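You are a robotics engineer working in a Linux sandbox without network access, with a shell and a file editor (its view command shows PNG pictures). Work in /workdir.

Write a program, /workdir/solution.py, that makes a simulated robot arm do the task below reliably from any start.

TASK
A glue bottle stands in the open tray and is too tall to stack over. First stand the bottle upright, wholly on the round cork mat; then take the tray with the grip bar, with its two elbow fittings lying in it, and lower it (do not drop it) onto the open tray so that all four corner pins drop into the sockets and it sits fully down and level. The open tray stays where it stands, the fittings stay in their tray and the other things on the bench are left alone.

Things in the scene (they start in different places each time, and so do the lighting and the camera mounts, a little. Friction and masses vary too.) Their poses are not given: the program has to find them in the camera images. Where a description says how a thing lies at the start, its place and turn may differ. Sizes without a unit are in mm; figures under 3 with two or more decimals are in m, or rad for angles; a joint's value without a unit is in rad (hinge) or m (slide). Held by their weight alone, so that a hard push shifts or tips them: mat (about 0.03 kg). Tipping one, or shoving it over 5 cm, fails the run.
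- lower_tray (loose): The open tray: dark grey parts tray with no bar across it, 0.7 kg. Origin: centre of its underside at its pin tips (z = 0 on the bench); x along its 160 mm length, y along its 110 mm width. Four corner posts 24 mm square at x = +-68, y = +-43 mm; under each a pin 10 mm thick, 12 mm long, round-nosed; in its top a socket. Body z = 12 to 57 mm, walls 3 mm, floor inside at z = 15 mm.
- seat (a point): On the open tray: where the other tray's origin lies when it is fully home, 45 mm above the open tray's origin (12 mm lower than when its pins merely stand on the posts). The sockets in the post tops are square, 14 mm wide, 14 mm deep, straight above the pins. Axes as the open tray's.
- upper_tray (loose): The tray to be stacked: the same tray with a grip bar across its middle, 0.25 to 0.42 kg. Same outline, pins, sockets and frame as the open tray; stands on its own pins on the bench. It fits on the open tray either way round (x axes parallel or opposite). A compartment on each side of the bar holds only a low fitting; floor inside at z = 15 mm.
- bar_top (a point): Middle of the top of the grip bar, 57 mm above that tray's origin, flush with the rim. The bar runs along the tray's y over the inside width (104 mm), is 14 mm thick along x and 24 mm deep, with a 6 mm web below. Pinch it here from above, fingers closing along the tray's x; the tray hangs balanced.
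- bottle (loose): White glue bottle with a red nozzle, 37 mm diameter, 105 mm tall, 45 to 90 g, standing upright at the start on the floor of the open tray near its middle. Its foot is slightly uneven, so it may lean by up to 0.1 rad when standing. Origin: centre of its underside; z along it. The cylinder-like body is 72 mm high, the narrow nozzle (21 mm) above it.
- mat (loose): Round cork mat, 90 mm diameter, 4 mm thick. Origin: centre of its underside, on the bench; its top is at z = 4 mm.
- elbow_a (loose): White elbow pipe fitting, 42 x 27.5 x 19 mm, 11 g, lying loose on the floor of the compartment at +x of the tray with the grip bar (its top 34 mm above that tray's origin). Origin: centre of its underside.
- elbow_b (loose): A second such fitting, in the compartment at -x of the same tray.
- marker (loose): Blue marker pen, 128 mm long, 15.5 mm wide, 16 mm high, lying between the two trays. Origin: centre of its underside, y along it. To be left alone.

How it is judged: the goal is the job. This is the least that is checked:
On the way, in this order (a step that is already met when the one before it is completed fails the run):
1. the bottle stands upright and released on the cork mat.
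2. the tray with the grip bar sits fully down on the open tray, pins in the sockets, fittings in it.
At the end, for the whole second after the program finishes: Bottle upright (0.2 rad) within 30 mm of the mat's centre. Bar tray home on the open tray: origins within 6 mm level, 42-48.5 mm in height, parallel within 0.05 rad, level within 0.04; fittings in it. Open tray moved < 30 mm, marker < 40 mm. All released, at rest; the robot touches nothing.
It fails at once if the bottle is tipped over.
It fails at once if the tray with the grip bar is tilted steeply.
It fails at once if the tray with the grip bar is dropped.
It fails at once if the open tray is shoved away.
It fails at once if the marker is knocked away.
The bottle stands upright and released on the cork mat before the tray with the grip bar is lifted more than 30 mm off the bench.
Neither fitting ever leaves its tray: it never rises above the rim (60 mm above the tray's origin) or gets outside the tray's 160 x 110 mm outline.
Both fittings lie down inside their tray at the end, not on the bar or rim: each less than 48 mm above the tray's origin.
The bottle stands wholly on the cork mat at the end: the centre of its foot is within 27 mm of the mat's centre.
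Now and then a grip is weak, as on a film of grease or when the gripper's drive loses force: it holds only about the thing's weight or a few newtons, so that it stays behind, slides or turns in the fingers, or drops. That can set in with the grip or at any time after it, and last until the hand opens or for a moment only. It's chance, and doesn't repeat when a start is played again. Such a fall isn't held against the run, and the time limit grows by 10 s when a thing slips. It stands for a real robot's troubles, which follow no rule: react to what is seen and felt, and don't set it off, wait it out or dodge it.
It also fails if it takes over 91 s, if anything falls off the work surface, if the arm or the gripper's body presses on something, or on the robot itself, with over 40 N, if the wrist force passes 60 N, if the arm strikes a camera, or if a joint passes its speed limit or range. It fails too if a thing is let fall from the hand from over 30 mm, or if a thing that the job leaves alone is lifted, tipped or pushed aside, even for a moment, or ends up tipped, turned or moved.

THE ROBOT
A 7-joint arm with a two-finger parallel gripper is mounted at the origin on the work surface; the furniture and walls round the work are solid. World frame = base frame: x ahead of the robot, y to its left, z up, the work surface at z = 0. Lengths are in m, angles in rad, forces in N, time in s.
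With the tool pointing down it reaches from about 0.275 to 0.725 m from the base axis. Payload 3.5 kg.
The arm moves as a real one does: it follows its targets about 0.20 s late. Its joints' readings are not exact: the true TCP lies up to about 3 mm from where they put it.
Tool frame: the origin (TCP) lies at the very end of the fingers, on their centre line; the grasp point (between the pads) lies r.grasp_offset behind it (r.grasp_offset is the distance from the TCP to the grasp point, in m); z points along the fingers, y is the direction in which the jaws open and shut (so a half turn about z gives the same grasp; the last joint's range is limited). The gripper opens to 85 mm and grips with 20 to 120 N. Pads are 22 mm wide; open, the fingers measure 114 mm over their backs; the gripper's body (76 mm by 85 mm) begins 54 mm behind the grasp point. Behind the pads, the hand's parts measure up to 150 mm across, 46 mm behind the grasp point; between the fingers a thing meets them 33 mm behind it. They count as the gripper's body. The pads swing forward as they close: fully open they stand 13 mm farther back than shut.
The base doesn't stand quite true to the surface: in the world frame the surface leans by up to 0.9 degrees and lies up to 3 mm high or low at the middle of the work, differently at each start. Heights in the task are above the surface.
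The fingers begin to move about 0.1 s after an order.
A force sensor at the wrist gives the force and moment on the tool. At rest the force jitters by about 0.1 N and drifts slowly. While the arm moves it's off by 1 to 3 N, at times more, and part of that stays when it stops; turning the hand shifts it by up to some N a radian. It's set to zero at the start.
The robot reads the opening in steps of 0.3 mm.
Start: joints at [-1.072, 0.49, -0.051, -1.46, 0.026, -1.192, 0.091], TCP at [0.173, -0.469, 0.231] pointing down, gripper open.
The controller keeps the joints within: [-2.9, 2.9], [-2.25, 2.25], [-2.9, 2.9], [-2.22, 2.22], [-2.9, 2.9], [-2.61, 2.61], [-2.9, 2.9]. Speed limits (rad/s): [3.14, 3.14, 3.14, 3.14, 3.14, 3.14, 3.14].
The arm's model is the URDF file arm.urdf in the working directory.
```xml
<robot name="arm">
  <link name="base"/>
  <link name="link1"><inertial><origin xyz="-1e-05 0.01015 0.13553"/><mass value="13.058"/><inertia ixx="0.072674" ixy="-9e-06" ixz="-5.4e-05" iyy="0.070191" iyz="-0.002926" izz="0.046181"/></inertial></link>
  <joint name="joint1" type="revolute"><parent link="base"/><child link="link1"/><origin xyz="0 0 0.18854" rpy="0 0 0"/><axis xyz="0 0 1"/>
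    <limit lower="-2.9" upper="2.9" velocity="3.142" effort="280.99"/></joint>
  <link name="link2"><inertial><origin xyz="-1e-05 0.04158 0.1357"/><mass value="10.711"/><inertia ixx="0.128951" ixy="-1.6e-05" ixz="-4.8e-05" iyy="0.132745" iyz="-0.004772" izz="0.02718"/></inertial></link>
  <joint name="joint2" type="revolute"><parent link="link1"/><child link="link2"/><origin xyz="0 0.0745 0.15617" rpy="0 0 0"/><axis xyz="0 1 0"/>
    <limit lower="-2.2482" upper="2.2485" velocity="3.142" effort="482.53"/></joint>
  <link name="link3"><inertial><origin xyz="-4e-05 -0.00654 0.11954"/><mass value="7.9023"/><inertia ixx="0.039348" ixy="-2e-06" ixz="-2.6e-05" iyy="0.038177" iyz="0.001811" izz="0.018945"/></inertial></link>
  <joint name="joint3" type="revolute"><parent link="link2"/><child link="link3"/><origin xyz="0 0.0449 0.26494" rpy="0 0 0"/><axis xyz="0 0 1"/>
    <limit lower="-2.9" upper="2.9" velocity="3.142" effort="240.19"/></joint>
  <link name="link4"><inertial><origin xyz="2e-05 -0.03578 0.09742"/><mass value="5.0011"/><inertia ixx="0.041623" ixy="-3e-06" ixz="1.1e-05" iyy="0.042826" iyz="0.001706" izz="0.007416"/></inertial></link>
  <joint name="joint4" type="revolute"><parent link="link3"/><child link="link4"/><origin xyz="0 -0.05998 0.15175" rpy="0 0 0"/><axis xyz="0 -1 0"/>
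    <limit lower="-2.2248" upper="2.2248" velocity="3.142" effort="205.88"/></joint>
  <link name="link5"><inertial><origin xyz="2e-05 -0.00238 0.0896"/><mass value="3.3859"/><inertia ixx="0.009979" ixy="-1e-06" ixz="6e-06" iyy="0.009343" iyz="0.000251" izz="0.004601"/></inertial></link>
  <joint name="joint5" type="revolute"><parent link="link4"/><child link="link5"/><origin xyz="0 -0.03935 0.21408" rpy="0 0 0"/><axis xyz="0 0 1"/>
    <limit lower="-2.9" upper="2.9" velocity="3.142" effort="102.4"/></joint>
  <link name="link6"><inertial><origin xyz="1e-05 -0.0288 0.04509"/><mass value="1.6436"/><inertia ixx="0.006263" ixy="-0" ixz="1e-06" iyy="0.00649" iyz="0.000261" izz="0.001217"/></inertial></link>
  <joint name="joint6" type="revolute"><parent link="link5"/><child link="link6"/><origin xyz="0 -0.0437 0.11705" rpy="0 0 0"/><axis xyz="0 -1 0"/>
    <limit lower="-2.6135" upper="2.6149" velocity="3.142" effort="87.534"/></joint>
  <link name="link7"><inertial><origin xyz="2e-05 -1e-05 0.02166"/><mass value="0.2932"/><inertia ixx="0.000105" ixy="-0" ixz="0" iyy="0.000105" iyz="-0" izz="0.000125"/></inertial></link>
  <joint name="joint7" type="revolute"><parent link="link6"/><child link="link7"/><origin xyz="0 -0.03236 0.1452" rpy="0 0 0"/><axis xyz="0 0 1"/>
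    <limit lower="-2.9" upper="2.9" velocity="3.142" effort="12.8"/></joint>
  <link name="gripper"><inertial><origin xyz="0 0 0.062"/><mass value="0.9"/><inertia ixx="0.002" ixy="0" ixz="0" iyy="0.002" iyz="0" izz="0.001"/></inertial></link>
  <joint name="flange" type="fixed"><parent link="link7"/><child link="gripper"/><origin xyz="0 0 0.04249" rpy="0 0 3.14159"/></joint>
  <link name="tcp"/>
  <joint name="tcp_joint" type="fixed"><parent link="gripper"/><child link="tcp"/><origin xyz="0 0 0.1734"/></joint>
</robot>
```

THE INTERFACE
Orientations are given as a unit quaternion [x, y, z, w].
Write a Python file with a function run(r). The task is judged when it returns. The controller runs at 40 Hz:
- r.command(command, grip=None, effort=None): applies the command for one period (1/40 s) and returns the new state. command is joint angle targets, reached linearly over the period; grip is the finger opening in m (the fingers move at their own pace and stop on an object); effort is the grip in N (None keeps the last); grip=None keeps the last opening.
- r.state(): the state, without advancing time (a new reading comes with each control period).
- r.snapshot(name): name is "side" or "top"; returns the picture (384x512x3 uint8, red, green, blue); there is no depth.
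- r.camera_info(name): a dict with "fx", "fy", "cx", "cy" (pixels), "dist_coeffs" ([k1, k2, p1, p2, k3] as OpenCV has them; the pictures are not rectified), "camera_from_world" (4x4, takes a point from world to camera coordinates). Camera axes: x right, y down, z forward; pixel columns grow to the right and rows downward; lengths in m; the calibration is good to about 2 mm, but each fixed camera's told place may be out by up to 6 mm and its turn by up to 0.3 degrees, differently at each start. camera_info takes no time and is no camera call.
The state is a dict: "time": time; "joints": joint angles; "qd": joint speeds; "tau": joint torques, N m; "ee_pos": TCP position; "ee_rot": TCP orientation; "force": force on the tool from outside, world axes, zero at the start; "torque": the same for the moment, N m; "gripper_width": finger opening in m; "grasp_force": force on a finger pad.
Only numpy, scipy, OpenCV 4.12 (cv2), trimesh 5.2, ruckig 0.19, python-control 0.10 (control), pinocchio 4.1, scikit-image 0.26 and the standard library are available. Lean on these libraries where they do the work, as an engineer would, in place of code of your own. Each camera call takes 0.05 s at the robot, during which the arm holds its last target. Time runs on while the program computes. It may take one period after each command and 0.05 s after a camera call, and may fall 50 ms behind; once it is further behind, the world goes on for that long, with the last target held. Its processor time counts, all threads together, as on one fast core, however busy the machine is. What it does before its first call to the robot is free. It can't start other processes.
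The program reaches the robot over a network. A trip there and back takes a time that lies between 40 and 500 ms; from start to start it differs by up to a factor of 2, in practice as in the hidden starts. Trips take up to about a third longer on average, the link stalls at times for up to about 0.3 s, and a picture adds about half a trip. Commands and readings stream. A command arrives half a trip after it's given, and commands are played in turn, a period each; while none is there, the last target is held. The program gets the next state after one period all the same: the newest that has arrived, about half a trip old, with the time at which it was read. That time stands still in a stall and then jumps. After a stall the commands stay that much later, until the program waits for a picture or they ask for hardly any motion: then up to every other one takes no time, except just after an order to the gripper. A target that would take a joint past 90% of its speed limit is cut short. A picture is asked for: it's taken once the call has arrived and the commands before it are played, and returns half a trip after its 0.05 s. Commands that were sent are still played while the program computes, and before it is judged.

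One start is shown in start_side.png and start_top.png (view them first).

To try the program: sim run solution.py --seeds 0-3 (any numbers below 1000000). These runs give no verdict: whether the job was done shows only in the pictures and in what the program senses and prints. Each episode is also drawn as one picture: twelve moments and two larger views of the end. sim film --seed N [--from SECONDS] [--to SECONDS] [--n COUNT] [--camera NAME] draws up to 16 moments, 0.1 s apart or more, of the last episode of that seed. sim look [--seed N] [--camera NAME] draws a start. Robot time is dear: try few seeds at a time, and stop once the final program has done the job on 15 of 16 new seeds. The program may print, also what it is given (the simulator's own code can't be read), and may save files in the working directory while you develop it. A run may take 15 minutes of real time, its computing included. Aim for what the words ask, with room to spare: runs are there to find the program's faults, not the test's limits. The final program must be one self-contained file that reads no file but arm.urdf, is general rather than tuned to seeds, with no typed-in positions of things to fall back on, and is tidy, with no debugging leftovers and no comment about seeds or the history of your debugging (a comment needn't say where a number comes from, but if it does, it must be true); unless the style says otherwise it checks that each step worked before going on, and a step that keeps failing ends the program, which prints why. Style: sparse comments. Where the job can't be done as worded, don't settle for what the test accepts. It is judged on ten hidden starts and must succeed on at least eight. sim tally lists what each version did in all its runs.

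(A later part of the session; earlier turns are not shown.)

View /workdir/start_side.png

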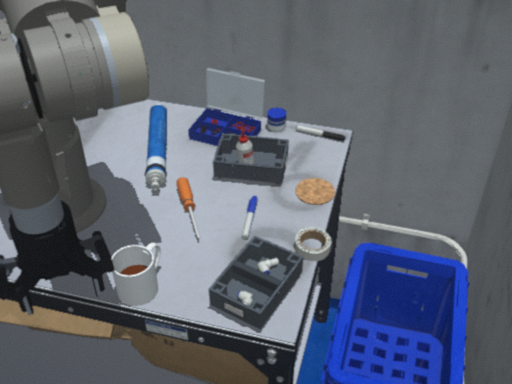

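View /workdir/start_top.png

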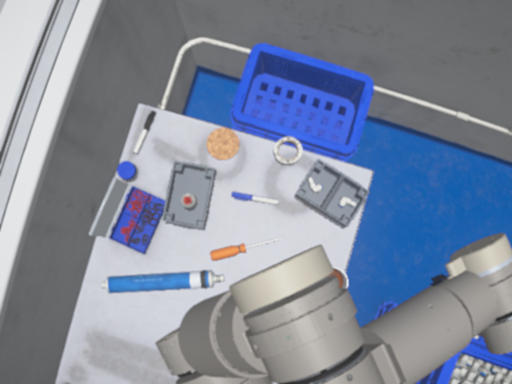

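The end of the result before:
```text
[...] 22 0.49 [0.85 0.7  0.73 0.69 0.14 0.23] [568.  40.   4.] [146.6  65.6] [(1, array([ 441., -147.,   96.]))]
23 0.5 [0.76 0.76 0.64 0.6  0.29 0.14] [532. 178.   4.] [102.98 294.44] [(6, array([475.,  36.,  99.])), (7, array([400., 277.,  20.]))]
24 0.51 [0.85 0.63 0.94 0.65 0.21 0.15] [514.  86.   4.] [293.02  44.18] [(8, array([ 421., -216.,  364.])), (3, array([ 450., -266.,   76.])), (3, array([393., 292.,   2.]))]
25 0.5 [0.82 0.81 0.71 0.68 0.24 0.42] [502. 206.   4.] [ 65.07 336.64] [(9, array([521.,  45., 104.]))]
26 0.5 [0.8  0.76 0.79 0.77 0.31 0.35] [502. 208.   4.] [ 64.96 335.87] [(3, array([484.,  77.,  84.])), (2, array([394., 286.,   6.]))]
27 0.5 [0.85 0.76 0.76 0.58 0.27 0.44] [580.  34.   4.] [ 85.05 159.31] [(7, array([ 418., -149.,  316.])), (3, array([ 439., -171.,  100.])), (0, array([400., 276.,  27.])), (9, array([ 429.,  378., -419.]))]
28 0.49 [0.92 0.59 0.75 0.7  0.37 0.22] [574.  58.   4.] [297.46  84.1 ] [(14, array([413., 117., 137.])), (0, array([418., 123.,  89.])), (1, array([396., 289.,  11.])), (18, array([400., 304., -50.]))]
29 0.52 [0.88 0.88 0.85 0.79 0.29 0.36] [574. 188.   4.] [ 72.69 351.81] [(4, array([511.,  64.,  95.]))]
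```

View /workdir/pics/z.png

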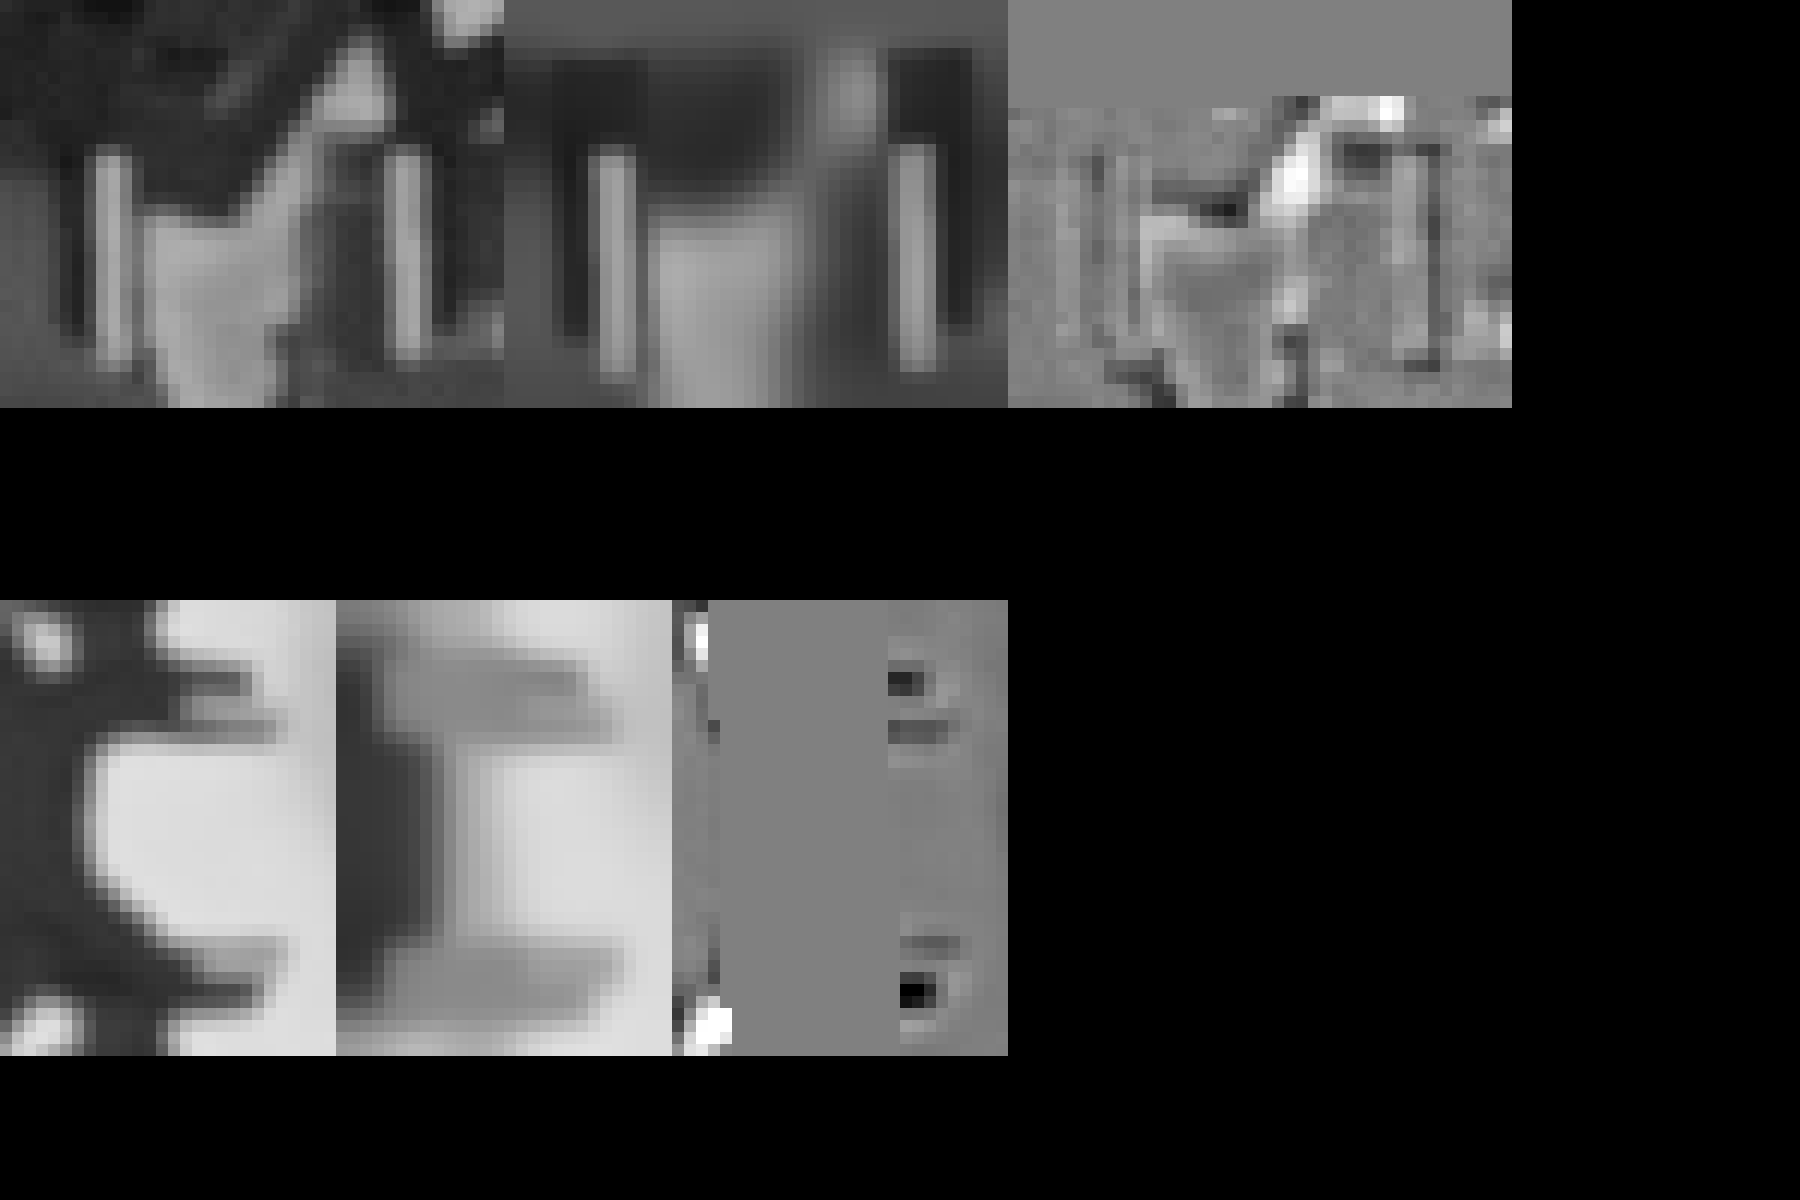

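```bash
cd /workdir; cat > part_task.py <<'E'


# ---------------------------------------------------------------- what is where

def hand_outline(hand):
    """Convex pieces that cover the gripper and wrist, as they hide things from a camera."""
    pieces = (corners((-0.014, 0.014), (-0.025, 0.025), (0.002, -0.045)),
              corners((-0.022, 0.022), (-0.066, 0.066), (-0.042, -0.11)),
              corners((-0.042, 0.042), (-0.046, 0.046), (-0.072, -0.35)))
    return [apply(hand, piece) for piece in pieces]


class Scene:
    CHANNELS = {"side": ("grey", "tint"), "top": ("tint",)}

    def __init__(self, r):
        self.r = r
        self.cams = {"side": Camera(r.camera_info("side"), 0.65), "top": Camera(r.camera_info("top"), 0.95)}
        self.bench = np.zeros(3)
        self.images = self.lower = self.upper = self.cap = self.mat = None
        self.sightings = []

    def photograph(self):
        self.images = {name: self.r.snapshot(name) for name in self.cams}

    def bench_z(self, p):
        return self.bench @ [1, p[0], p[1]]

    def on_bench(self, x, y, yaw):
        return nudged(pose([x, y, self.bench_z([x, y])], yaw), [0, 0, 0, self.bench[2], -self.bench[1], 0])

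    def view(self, name, shape, T, **options):
        return View(self.cams[name], self.images[name], shape, T, channels=self.CHANNELS[name], **options)

    def sight_trays(self):
        """Find both trays in each picture by itself, as the cameras don't agree yet."""
        def snap(shape, T):
            return {name: snap_to_edges(cam, self.images[name], shape, T, 7, (-0.05, 0, 0.05))
                    for name, cam in self.cams.items()}

        def match(fits):
            return np.mean([score for score, _ in fits.values()])

        candidates = [(T, snap(OPEN_TRAY, T)) for T in tray_outlines(self.cams, self.images, 0, 4)]
        pair = sorted(candidates, key=lambda c: -match(c[1]))[:2]
        if match(pair[1][1]) < 0.35:
            raise Failure("two trays are not in sight")
        caps = [p for miss, p in red_points(self.cams, self.images) if miss < 0.025 and abs(p[2] - 0.1) < 0.045]
        if not caps:
            raise Failure("the bottle is not in sight")
        pair.sort(key=lambda c: min(np.linalg.norm(p[:2] - c[0][:2, 3]) for p in caps))
        self.sightings = [{name: refine([self.view(name, shape, T)], T, ON_PLANE) for name, (_, T) in fits.items()}
                          for shape, fits in ((OPEN_TRAY, pair[0][1]), (BAR_TRAY, snap(BAR_TRAY, pair[1][0])))]

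    def plain_spots(self):
        """Places above the trays for showing the fingers, those with the plainest backdrop first."""
        middle = np.mean([seen["top"][:3, 3] for seen in self.sightings], 0)
        spots = middle + corners(np.linspace(-0.03, 0.09, 7), np.linspace(-0.1, 0.04, 8), (0.17,))
        clutter = 0
        for name, cam in self.cams.items():
            grey = self.images[name].mean(2)
            busy = smooth(np.hypot(*np.gradient(grey)) + 0.03 * np.maximum(150 - grey, 0), 9)
            u, v = np.int32(cam.project(spots)).T
            clutter = clutter + busy[v, u]
        return spots[np.argsort(clutter)]

    def sight_fingers(self, hand):
        """The middle of the pads, and its pixel in each picture; None if they can't be made out."""
        T = hand.copy()
        T[:3, :3] = np.c_[-hand[:3, 2], hand[:3, 1], hand[:3, 0]]
        if T[2, 2] < 0:
            T[:3, 1:3] *= -1
        middle, pixels = [0.02, 0, 0.011], {}
        for name, cam in self.cams.items():
            image = self.r.snapshot(name)
            _, seen = snap_to_edges(cam, image, FINGERS, T, 9)
            linkage = apply(seen, corners((0.047, 0.12), (-0.07, 0.07), (0.0125,)))
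            view = View(cam, image, FINGERS, seen, 3, hidden=[linkage], channels=("grey",))
            seen = refine([view], seen, SHIFT[:2], 12)
            if view.edge_match(seen).max() < 0.3:
                return None
            pixels[name] = cam.project(apply(seen, middle))
        return apply(T, middle), pixels

    def calibrate(self, finger_sighting):
        """Adjust cameras, bench plane and tray poses until they agree with each other and the arm."""
        point, pixels = finger_sighting
        rim = corners((-TRAY_L / 2, TRAY_L / 2), (-TRAY_W / 2, TRAY_W / 2), (RIM - 0.01,))
        seen = []
        for k, fits in enumerate(self.sightings):
            for name, T in fits.items():
                cam = self.cams[name]
                uv = cam.project(apply(T, rim))
                J = np.stack([(cam.project(apply(nudged(T, s), rim)) - uv).ravel() for s in ON_PLANE], 1)
                seen.append((k, cam, uv, np.linalg.pinv(J) / [[0.5], [0.6], [0.35]]))
        first = np.array([[*fits["top"][:2, 3], yaw_of(fits["top"])] for fits in self.sightings])
        middle = first[:, :2].mean(0)
        spread = np.r_[np.tile([0.0035] * 3 + [0.003] * 3, 2), 0.0025, 0.007, 0.007]

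        def residuals(x):
            error = x[:15] * spread
            for cam, d in zip(self.cams.values(), error[:12].reshape(2, 6)):
                cam.correct(d)
            self.bench = np.r_[error[12] - error[13:] @ middle, error[13:]]
            self.lower, self.upper = trays = [self.on_bench(*p) for p in first + 0.01 * x[15:].reshape(2, 3)]
            parts = [W @ (cam.project(apply(trays[k], rim)) - uv).ravel() for k, cam, uv, W in seen]
            parts += [(self.cams[name].project(point) - uv) / 0.35 for name, uv in pixels.items()]
            return np.concatenate([x[:15], *parts])

        solution = least_squares(residuals, np.zeros(21), method="lm")
        return np.sum(residuals(solution.x) ** 2) < 45

    def find_bottle(self):
        """The cap of the standing bottle."""
        caps = [(miss, p) for miss, p in red_points(self.cams, self.images)
                if miss < 0.007 and -0.012 < p[2] - self.bench_z(p) - CAP_HEIGHT < FLOOR + 0.012]
        if not caps:
            raise Failure("no standing bottle is in sight; it may have fallen over")
        self.cap = min(caps, key=lambda c: c[0])[1]

    def find_mat(self):
        self.mat = find_mat(self.cams["top"], self.images["top"])
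        self.mat[2] += self.bench_z(self.mat)

    def bottle_foot(self):
        in_tray = np.all(np.abs(apply(np.linalg.inv(self.lower), self.cap)[:2]) < [TRAY_L / 2, TRAY_W / 2])
        on_mat = np.linalg.norm(self.cap[:2] - self.mat[:2]) < MAT_RADIUS
        return np.r_[self.cap[:2], self.bench_z(self.cap) + (FLOOR if in_tray else MAT_TOP * on_mat)]

    def bottle_on_mat(self):
        return np.linalg.norm(self.cap[:2] - self.mat[:2]) < 0.018

    def fit_upper(self, T, steps):
        views = [self.view(name, BAR_TRAY, T, under=self.lower) for name in self.cams]
        T = refine(views, T, steps, 10)
        return np.mean([view.edge_match(T).max() for view in views]), T

    def find_upper(self, expected):
        """The bar tray: where it is expected, or else wherever it came to rest."""
        score, T = self.fit_upper(expected, ANY_WAY)
        if score < 0.5:
            starts = [T for z in (0, SEAT) for T in tray_outlines(self.cams, self.images, z, 3)]
            fits = []
            for start in starts:
                _, start = snap_to_edges(self.cams["top"], self.images["top"], BAR_TRAY, start, 5, under=self.lower)
                fits.append(self.fit_upper(start, ANY_WAY))
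            score, T = max(fits + [(score, T)], key=lambda fit: fit[0])
        if score < 0.35:
            raise Failure("the bar tray can't be made out")
        self.upper = T

    def seat(self, like):
        """The bar tray's home pose, the way round that is nearer to the given pose."""
        turn = yaw_of(like) - yaw_of(self.lower)
        return self.lower @ pose([0, 0, SEAT], turn - half_turns_off(turn))

    def stacked(self):
        d = difference(self.upper, self.seat(self.upper))
        return np.hypot(*d[:2]) < 0.008 and abs(d[2]) < 0.004 and np.linalg.norm(d[3:]) < 0.05

    def sight_held_tray(self, hand, expected, resting=False):
        """The pose of the tray in the hand, from the side camera; the arm hides it from above."""
        cam, image = self.cams["side"], self.r.snapshot("side")
        options = dict(under=self.lower, hidden=hand_outline(hand))
        _, T = snap_to_edges(cam, image, BAR_TRAY, expected, 7, **options)
        view = View(cam, image, BAR_TRAY, T, **options)
        pinch = np.r_[np.cross(hand[:3, 1], T[:3, 3] - hand[:3, 3]), hand[:3, 1]] * 0.02
        level = refine([view], T, ON_PLANE)
        T = refine([view], level, np.vstack([ON_PLANE, pinch]))
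        if np.linalg.norm(difference(T, level)[3:5]) < 0.03:
            T = level
        if view.edge_match(T).max() < 0.25:
            return expected
        # From the side a tray that has sunk in the fingers looks nearer; it can't drift that far.
        ray = T[:3, 3] - cam.eye
        nearer = (expected[:2, 3] - T[:2, 3]) @ ray[:2] / np.linalg.norm(ray[:2])
        if nearer > 0.0045 and not resting:
            T[:3, 3] += ray * nearer / np.linalg.norm(ray[:2])
        return T


# ---------------------------------------------------------------- the arm

FINGERS_DOWN = np.diag([1.0, -1.0, -1.0, 1.0])


class Arm:
    def __init__(self, r, model):
        self.r, self.model, self.data = r, model, model.createData()
        self.tcp = model.getFrameId("tcp")
        self.state = r.state()
        self.q = np.array(self.state["joints"])
        self.start = self.target

    def forward(self, q):
        pin.framesForwardKinematics(self.model, self.data, q)
        return self.data.oMf[self.tcp].homogeneous.copy()

    def inverse(self, T, q):
        q, free = q.copy(), [0, 1, 3, 4, 5, 6]
        for _ in range(20):
            error = difference(T, self.forward(q))
            if np.abs(error).max() < 1e-6:
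                break
            J = pin.computeFrameJacobian(self.model, self.data, q, self.tcp, pin.LOCAL_WORLD_ALIGNED)[:, free]
            q[free] += np.linalg.solve(J.T @ J + 1e-6 * np.eye(6), J.T @ error)
        if np.abs(error).max() > 1e-4 or np.any(np.abs(q) > self.model.upperPositionLimit - 0.02):
            raise Failure(f"the hand can't reach {np.round(T[:3, 3], 3)}")
        return q

    @property
    def target(self):
        return self.forward(self.q)

    @property
    def actual(self):
        return self.forward(np.array(self.state["joints"]))

    @property
    def width(self):
        return self.state["gripper_width"]

    def step(self, T=None, **grip):
        if T is not None:
            self.q = self.inverse(T, self.q)
        self.state = self.r.command(self.q, **grip)

    def wrist_angle(self, T, turn):
        """Roughly where the last joint ends up if the hand turns by this much on its way to T."""
        here = self.target
        return self.q[6] + np.arctan2(T[1, 3], T[0, 3]) - np.arctan2(here[1, 3], here[0, 3]) - turn

    def turn_to(self, T):
        d = T[:3, :3] @ self.target[:3, :3].T
        return np.arctan2(d[1, 0] - d[0, 1], d[0, 0] + d[1, 1])

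    def either_way(self, T):
        """T, or the same grasp half a turn round, whichever leaves the last joint more room."""
        other = T @ pose([0, 0, 0], np.pi)
        return min((T, other), key=lambda X: -np.cos(self.wrist_angle(X, self.turn_to(X))))

    def move(self, T, speed=0.3, spin=1.2, least=0.4):
        """A smooth straight move, turning the way that keeps the last joint in range."""
        start = self.target
        turn = self.turn_to(T)
        turn += 2 * np.pi * np.round(self.wrist_angle(T, turn) / (2 * np.pi))
        d = difference(nudged(T, [0, 0, 0, 0, 0, -turn]), start)
        distance, angle = np.linalg.norm(d[:3]), np.hypot(turn, np.linalg.norm(d[3:]))
        duration = max(distance / speed, np.sqrt(distance / speed) * 1.2, angle / spin, least)
        for u in np.linspace(0, 1, int(duration / DT) + 2)[1:]:
            s = u ** 3 * (10 - 15 * u + 6 * u * u)
            self.step(nudged(nudged(start, s * d), [0, 0, 0, 0, 0, s * turn]))

    def rise_to(self, z, speed=0.15):
        if z > self.target[2, 3]:
            self.move(nudged(self.target, [0, 0, z - self.target[2, 3], 0, 0, 0]), speed)

    def settle(self, tolerance=0.0004):
        for _ in range(80):
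            self.step()
            error = difference(self.actual, self.target)
            if np.linalg.norm(error[:3]) < tolerance and np.linalg.norm(error[3:]) < 8 * tolerance:
                break

    def force(self, count=6):
        readings = []
        for _ in range(count):
            self.step()
            readings.append(self.state["force"])
        return np.mean(readings, 0)

    def grip(self, width, effort):
        """Work the fingers and wait until they have come to rest."""
        first = self.width
        self.step(grip=width, effort=effort)
        began = since = self.state["time"]
        last = self.width
        while self.state["time"] < began + 2.5:
            self.step()
            now = self.state["time"]
            if abs(self.width - last) > 0.0005:
                last, since = self.width, now
            if now > since + 0.2 and (abs(self.width - first) > 0.002 or abs(self.width - width) < 0.002):
                break

    def lower_until_touch(self, depth, limit, rest, speed=0.006):
        """Go down until the upward force passes limit, never far ahead of the newest reading."""
        start, gone, pushes = self.target, 0.0, [0.0, 0.0]
        for _ in range(int((3 * depth / speed + 2) / DT)):
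            reached = start[2, 3] - self.actual[2, 3]
            pushes.append(self.state["force"][2] - rest[2])
            if min(pushes[-2:]) > limit:
                self.step(nudged(start, [0, 0, -reached, 0, 0, 0]))
                return True
            if reached > depth - 0.0003:
                break
            gone = min(gone + speed * DT, max(gone, reached + 0.4 * speed), depth)
            self.step(nudged(start, [0, 0, -gone, 0, 0, 0]))
        return False


# ---------------------------------------------------------------- the job

def raised(T, dz):
    return nudged(T, [0, 0, dz, 0, 0, 0])


class Job:
    TRAVEL_Z = 0.17
    BOTTLE_GRIP_Z, BAR_GRIP_Z = 0.044, 0.040
    BOTTLE_OPENING, BAR_OPENING = 0.066, 0.040
    TRIES = 4

    def __init__(self, r, model):
        self.arm, self.scene = Arm(r, model), Scene(r)

    def travel(self, T):
        """Take the empty hand up, over everything on the bench, and above T."""
        self.arm.rise_to(self.TRAVEL_Z, 0.25)
        self.arm.move(raised(T, max(self.TRAVEL_Z - T[2, 3], 0)))

    def look(self):
        self.travel(self.arm.either_way(self.arm.start))
        self.arm.settle(0.02)
        self.scene.photograph()

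    def survey(self):
        arm, scene = self.arm, self.scene
        scene.photograph()
        scene.sight_trays()
        arm.step(grip=0.040, effort=20)
        for spot in scene.plain_spots()[[0, 8, 16]]:
            # Tilted towards the side camera, the fingers show in both pictures.
            hand = nudged(pose(spot, np.pi / 2) @ FINGERS_DOWN, [0, 0, 0, -0.75, 0, 0])
            arm.move(hand)
            arm.settle()
            sighting = scene.sight_fingers(arm.actual)
            if sighting and scene.calibrate(sighting):
                break
        else:
            raise Failure("the cameras can't be brought to agree with the arm")
        scene.find_mat()
        scene.find_bottle()

    def tray_gap(self, points):
        gaps = [np.linalg.norm(np.maximum(np.abs(apply(np.linalg.inv(T), points)[..., :2])
                                          - [TRAY_L / 2, TRAY_W / 2], 0), axis=-1)
                for T in (self.scene.lower, self.scene.upper)]
        return np.minimum(*gaps)

    def roomiest_yaw(self, p, preferred):
        """The hand's yaw at p that keeps the open fingers clear of the trays."""
        fingers = corners((-0.011, 0.011), (-0.048, 0.048), (0,))
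        yaws = preferred + np.radians(sorted(range(-90, 90, 10), key=abs))
        return max(yaws, key=lambda yaw: min(self.tray_gap(apply(pose(p, yaw), fingers)).min(), 0.02))

    def move_bottle(self):
        arm, scene = self.arm, self.scene
        foot = scene.bottle_foot()
        place_yaw = self.roomiest_yaw(scene.mat, np.pi / 2)
        in_tray = self.tray_gap(foot) == 0
        pick_yaw = yaw_of(scene.lower) + np.pi / 2 if in_tray else self.roomiest_yaw(foot, place_yaw)
        pick = arm.either_way(pose(foot + self.BOTTLE_GRIP_Z * UP, pick_yaw) @ FINGERS_DOWN)
        turn = half_turns_off(place_yaw - yaw_of(pick))
        place = pose(scene.mat + self.BOTTLE_GRIP_Z * UP, yaw_of(pick) + turn) @ FINGERS_DOWN

        arm.step(grip=self.BOTTLE_OPENING, effort=20)
        self.travel(pick)
        arm.settle(0.003)
        arm.move(pick, 0.1)
        arm.settle()
        arm.grip(0.0, 25)
        held = arm.width
        carry_z = scene.bench_z(foot) + RIM + 0.015 + self.BOTTLE_GRIP_Z
        if abs(held - BOTTLE_WIDTH) > 0.005:
            print(f"the fingers closed to {held * 1000:.0f} mm, not on the bottle")
        else:
            arm.rise_to(carry_z, 0.08)
            arm.settle(0.002)
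            if arm.width > held - 0.002:
                arm.move(raised(place, carry_z - place[2, 3]), 0.12, 0.8)
                arm.settle(0.002)
                self.set_bottle_down(place, held)
            else:
                self.set_bottle_down(pick, held)
        arm.grip(self.BOTTLE_OPENING, 20)

    def set_bottle_down(self, place, held):
        arm = self.arm
        if arm.width > held - 0.002:
            arm.move(raised(place, 0.018), 0.08)
        else:
            print("the bottle slipped")
        if arm.width > 0.003:
            arm.settle()
            arm.lower_until_touch(arm.target[2, 3] - place[2, 3] + 0.006, 1.5, arm.force(), 0.008)
            arm.settle()

    def holds_bar(self):
        return abs(self.arm.width - BAR_WIDTH) < 0.003

    def stack_tray(self):
        """Returns where the bar tray should be afterwards."""
        arm, scene = self.arm, self.scene
        tray = scene.upper
        pick = arm.either_way(tray @ pose(self.BAR_GRIP_Z * UP, np.pi / 2) @ FINGERS_DOWN)
        arm.step(grip=self.BAR_OPENING, effort=20)
        self.travel(pick)
        arm.move(pick @ pose(-0.03 * UP), 0.15)
        arm.settle(0.002)
        arm.move(pick, 0.05)
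        arm.settle()
        arm.grip(0.0, 50)
        if not self.holds_bar():
            print(f"the fingers closed to {arm.width * 1000:.0f} mm, not on the bar")
            arm.grip(self.BAR_OPENING, 20)
            return tray
        in_hand = np.linalg.inv(pick) @ tray

        seat = scene.seat(tray)
        goal = seat @ np.linalg.inv(in_hand)
        if abs(arm.wrist_angle(goal, arm.turn_to(goal))) > 2.6:
            seat = seat @ pose([0, 0, 0], np.pi)
            goal = seat @ np.linalg.inv(in_hand)
        carry_z = scene.bench_z(scene.mat) + MAT_TOP + BOTTLE_HEIGHT + 0.015 + self.BAR_GRIP_Z
        for T, speed in ((raised(pick, carry_z - pick[2, 3]), 0.1),
                         (raised(goal, carry_z - goal[2, 3]), 0.17),
                         (raised(goal, BELLY + 0.02), 0.1)):
            arm.move(T, speed, 0.8)
            arm.settle(0.004)
            if not self.holds_bar():
                print("the tray slipped out of the fingers")
                arm.grip(self.BAR_OPENING, 20)
                return tray
        self.insert(seat, in_hand)
        arm.grip(self.BAR_OPENING, 20)
        return seat

    def insert(self, seat, in_hand):
        arm, scene = self.arm, self.scene
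        arm.settle()
        hand = arm.actual
        in_hand = np.linalg.inv(hand) @ scene.sight_held_tray(hand, hand @ in_hand)
        for _ in range(self.TRIES):
            goal = seat @ np.linalg.inv(in_hand)
            arm.move(raised(goal, BELLY + 0.005), 0.04)
            arm.settle()
            arm.lower_until_touch(BELLY + 0.005 + 0.005, 6.0, arm.force())
            arm.settle()
            hand = arm.actual
            left = hand[2, 3] - goal[2, 3]
            if left < 0.005 or not self.holds_bar():
                return
            print(f"the pins stopped {left * 1000:.0f} mm short of home")
            resting = raised(hand @ in_hand, BELLY - 0.001 - left)
            in_hand = np.linalg.inv(hand) @ scene.sight_held_tray(hand, resting, resting=True)
            arm.move(raised(arm.target, 0.005), 0.04)

    def run(self):
        scene = self.scene
        self.survey()
        for _ in range(self.TRIES):
            self.move_bottle()
            self.look()
            scene.find_bottle()
            if scene.bottle_on_mat():
                break
        else:
            raise Failure("the bottle could not be stood on the mat")
        for _ in range(self.TRIES):
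            expected = self.stack_tray()
            self.look()
            scene.find_upper(expected)
            if scene.stacked():
                break
        else:
            raise Failure("the bar tray could not be seated")


def run(r):
    job = Job(r, pin.buildModelFromUrdf("arm.urdf"))
    try:
        job.run()
        print("done: the bottle stands on the mat and the bar tray is home")
    except Failure as why:
        print(f"stopped: {why}")
E
cat > part_dev.py <<'E'


# ======== development harness
import pickle, time as _time, functools, traceback, os
np.set_printoptions(precision=2, suppress=True, linewidth=170)
class Rec:
    def __init__(s, r): s.r=r; s.log=[]; s.pics=[]; s.ev=[]; s.grasp_offset=r.grasp_offset; s.t=0
    def camera_info(s,n): return s.r.camera_info(n)
    def state(s): return s.r.state()
    def snapshot(s,n):
        im=s.r.snapshot(n); s.pics.append((n,s.r.state(),im)); return im
    def command(s,q,**k):
        st=s.r.command(q,**k); s.log.append((np.array(q),st,k)); s.t=st['time']; return st
REC=None
def trace(cls,name,fmt):
    f=getattr(cls,name)
    @functools.wraps(f)
    def g(self,*a,**k):
        t0=REC.t; out=f(self,*a,**k); REC.ev.append((name,t0,REC.t,len(REC.pics),[np.copy(x) if isinstance(x,np.ndarray) else x for x in a],k,out))
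        print(f'[{t0:.1f}-{REC.t:.1f}] {name}', fmt(self,a,out)); return out
    setattr(cls,name,g)
def mm(d): return np.r_[d[:3]*1000,np.degrees(d[3:])]
trace(Scene,'calibrate',lambda s,a,o:(o,[mm(difference(c.mount,c.told)) for c in s.cams.values()],np.degrees(s.bench[1:]),s.lower[:3,3]*1000,s.upper[:3,3]*1000))
trace(Scene,'find_bottle',lambda s,a,o:(s.cap*1000,s.mat*1000))
trace(Scene,'sight_held_tray',lambda s,a,o:mm(difference(o,a[1])))
trace(Scene,'fit_upper',lambda s,a,o:(round(float(o[0]),2),mm(difference(o[1],s.seat(o[1])))))
trace(Arm,'grip',lambda s,a,o:(round(s.width*1000,1),s.state['grasp_force'],s.state['force']))
trace(Arm,'lower_until_touch',lambda s,a,o:(o,round((s.actual[2,3])*1000,1),s.state['force']-a[2]))
trace(Job,'look',lambda s,a,o:'')
_run=run
def run(r):
    global REC
    REC=Rec(r); info={n:r.camera_info(n) for n in ('side','top')}
    try: _run(REC)
    except Exception: traceback.print_exc(file=__import__('sys').stdout)
    finally:
        name=f'runs/{_time.time_ns()}.pkl'; pickle.dump(dict(log=REC.log,pics=REC.pics,ev=REC.ev,info=info),open(name,'wb')); print('LOG',name)
E
mkdir -p runs; cat > go.sh <<'E'
#!/bin/bash
cat part_vision.py part_task.py > solution.py
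cat solution.py part_dev.py $2 > dev.py
sim run dev.py --seeds $1 > last.log 2>&1
awk '/^seed [0-9]+:/{s=$2; sub(":","",s)} /LOG/{system("mv "$2" runs/s"s".pkl")}' last.log
grep -v LOG last.log | sed 's/array//g; s/np.float64//g; s/np.True_/T/g'
E
chmod +x go.sh; cat part_vision.py part_task.py > solution.py; cat > t5.py <<'E'
from solution import *
import pickle
np.set_printoptions(precision=2,suppress=True,linewidth=200)
q0=np.array([-1.072, 0.49, -0.051, -1.46, 0.026, -1.192, 0.091])
class R:
    def __init__(s): s.q=q0; s.qs=[]
    def state(s): return {'joints':s.q}
    def command(s,q,**k): s.qs.append(q); s.q=q; return s.state()
M=pin.buildModelFromUrdf('arm.urdf')
for x in (.38,.42,.46,.5,.55):
  for y in (-.22,-.1,.03):
    r=R(); a=Arm(r,M)
    try:
        a.move(nudged(pose([x,y,.17], np.pi / 2) @ FINGERS_DOWN, [0, 0, 0, -0.75, 0, 0]))
        print(x,y,a.q,len(r.qs)/40,np.abs(np.diff(r.qs,axis=0)).max()*40, a.target[:3,2])
    except Failure as e: print(x,y,e,a.q)
E
python3 t5.py
```

```text
0.38 -0.22 the hand can't reach [ 0.38 -0.23  0.17] [ 0.13  0.5  -0.05 -2.2  -0.99 -0.87 -0.59]
0.38 -0.1 [ 0.49  0.54 -0.05 -2.14 -0.78 -1.   -0.51] 2.425 1.4223716393243757 [-0.   -0.68 -0.73]
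0.38 0.03 [ 0.76  0.65 -0.05 -1.89 -0.55 -1.21 -0.5 ] 2.425 1.7168400077262258 [ 0.   -0.68 -0.73]
0.42 -0.22 [ 0.15  0.56 -0.05 -2.12 -1.03 -0.87 -0.62] 2.425 1.1334456625352307 [-0.   -0.68 -0.73]
0.42 -0.1 [ 0.45  0.6  -0.05 -2.01 -0.78 -1.03 -0.58] 2.425 1.3809739150782252 [-0.   -0.68 -0.73]
0.42 0.03 [ 0.7   0.7  -0.05 -1.77 -0.57 -1.24 -0.56] 2.425 1.649300880792638 [ 0.   -0.68 -0.73]
0.46 -0.22 [ 0.14  0.62 -0.05 -1.99 -0.98 -0.91 -0.7 ] 2.425 1.1201985967649652 [-0.   -0.68 -0.73]
0.46 -0.1 [ 0.41  0.66 -0.05 -1.88 -0.77 -1.07 -0.65] 2.425 1.345143891306071 [-0.   -0.68 -0.73]
0.46 0.03 [ 0.65  0.76 -0.05 -1.65 -0.59 -1.27 -0.63] 2.425 1.591736039004732 [-0.   -0.68 -0.73]
0.5 -0.22 [ 0.14  0.69 -0.05 -1.84 -0.93 -0.95 -0.78] 2.425 1.1070858385200433 [-0.   -0.68 -0.73]
0.5 -0.1 [ 0.38  0.73 -0.05 -1.74 -0.76 -1.11 -0.73] 2.425 1.3136541733783424 [-0.   -0.68 -0.73]
0.5 0.03 [ 0.61  0.83 -0.05 -1.51 -0.6  -1.31 -0.69] 2.425 1.5420306105135628 [-0.   -0.68 -0.73]
0.55 -0.22 [ 0.13  0.78 -0.05 -1.65 -0.88 -1.01 -0.88] 2.425 1.0907457862098147 [-0.   -0.68 -0.73]
0.55 -0.1 [ 0.35  0.82 -0.05 -1.55 -0.74 -1.17 -0.82] 2.425 1.2788704578874732 [-0.   -0.68 -0.73]
0.55 0.03 [ 0.56  0.92 -0.05 -1.32 -0.61 -1.37 -0.78] 2.425 1.4885864445325558 [-0.   -0.68 -0.73]
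```

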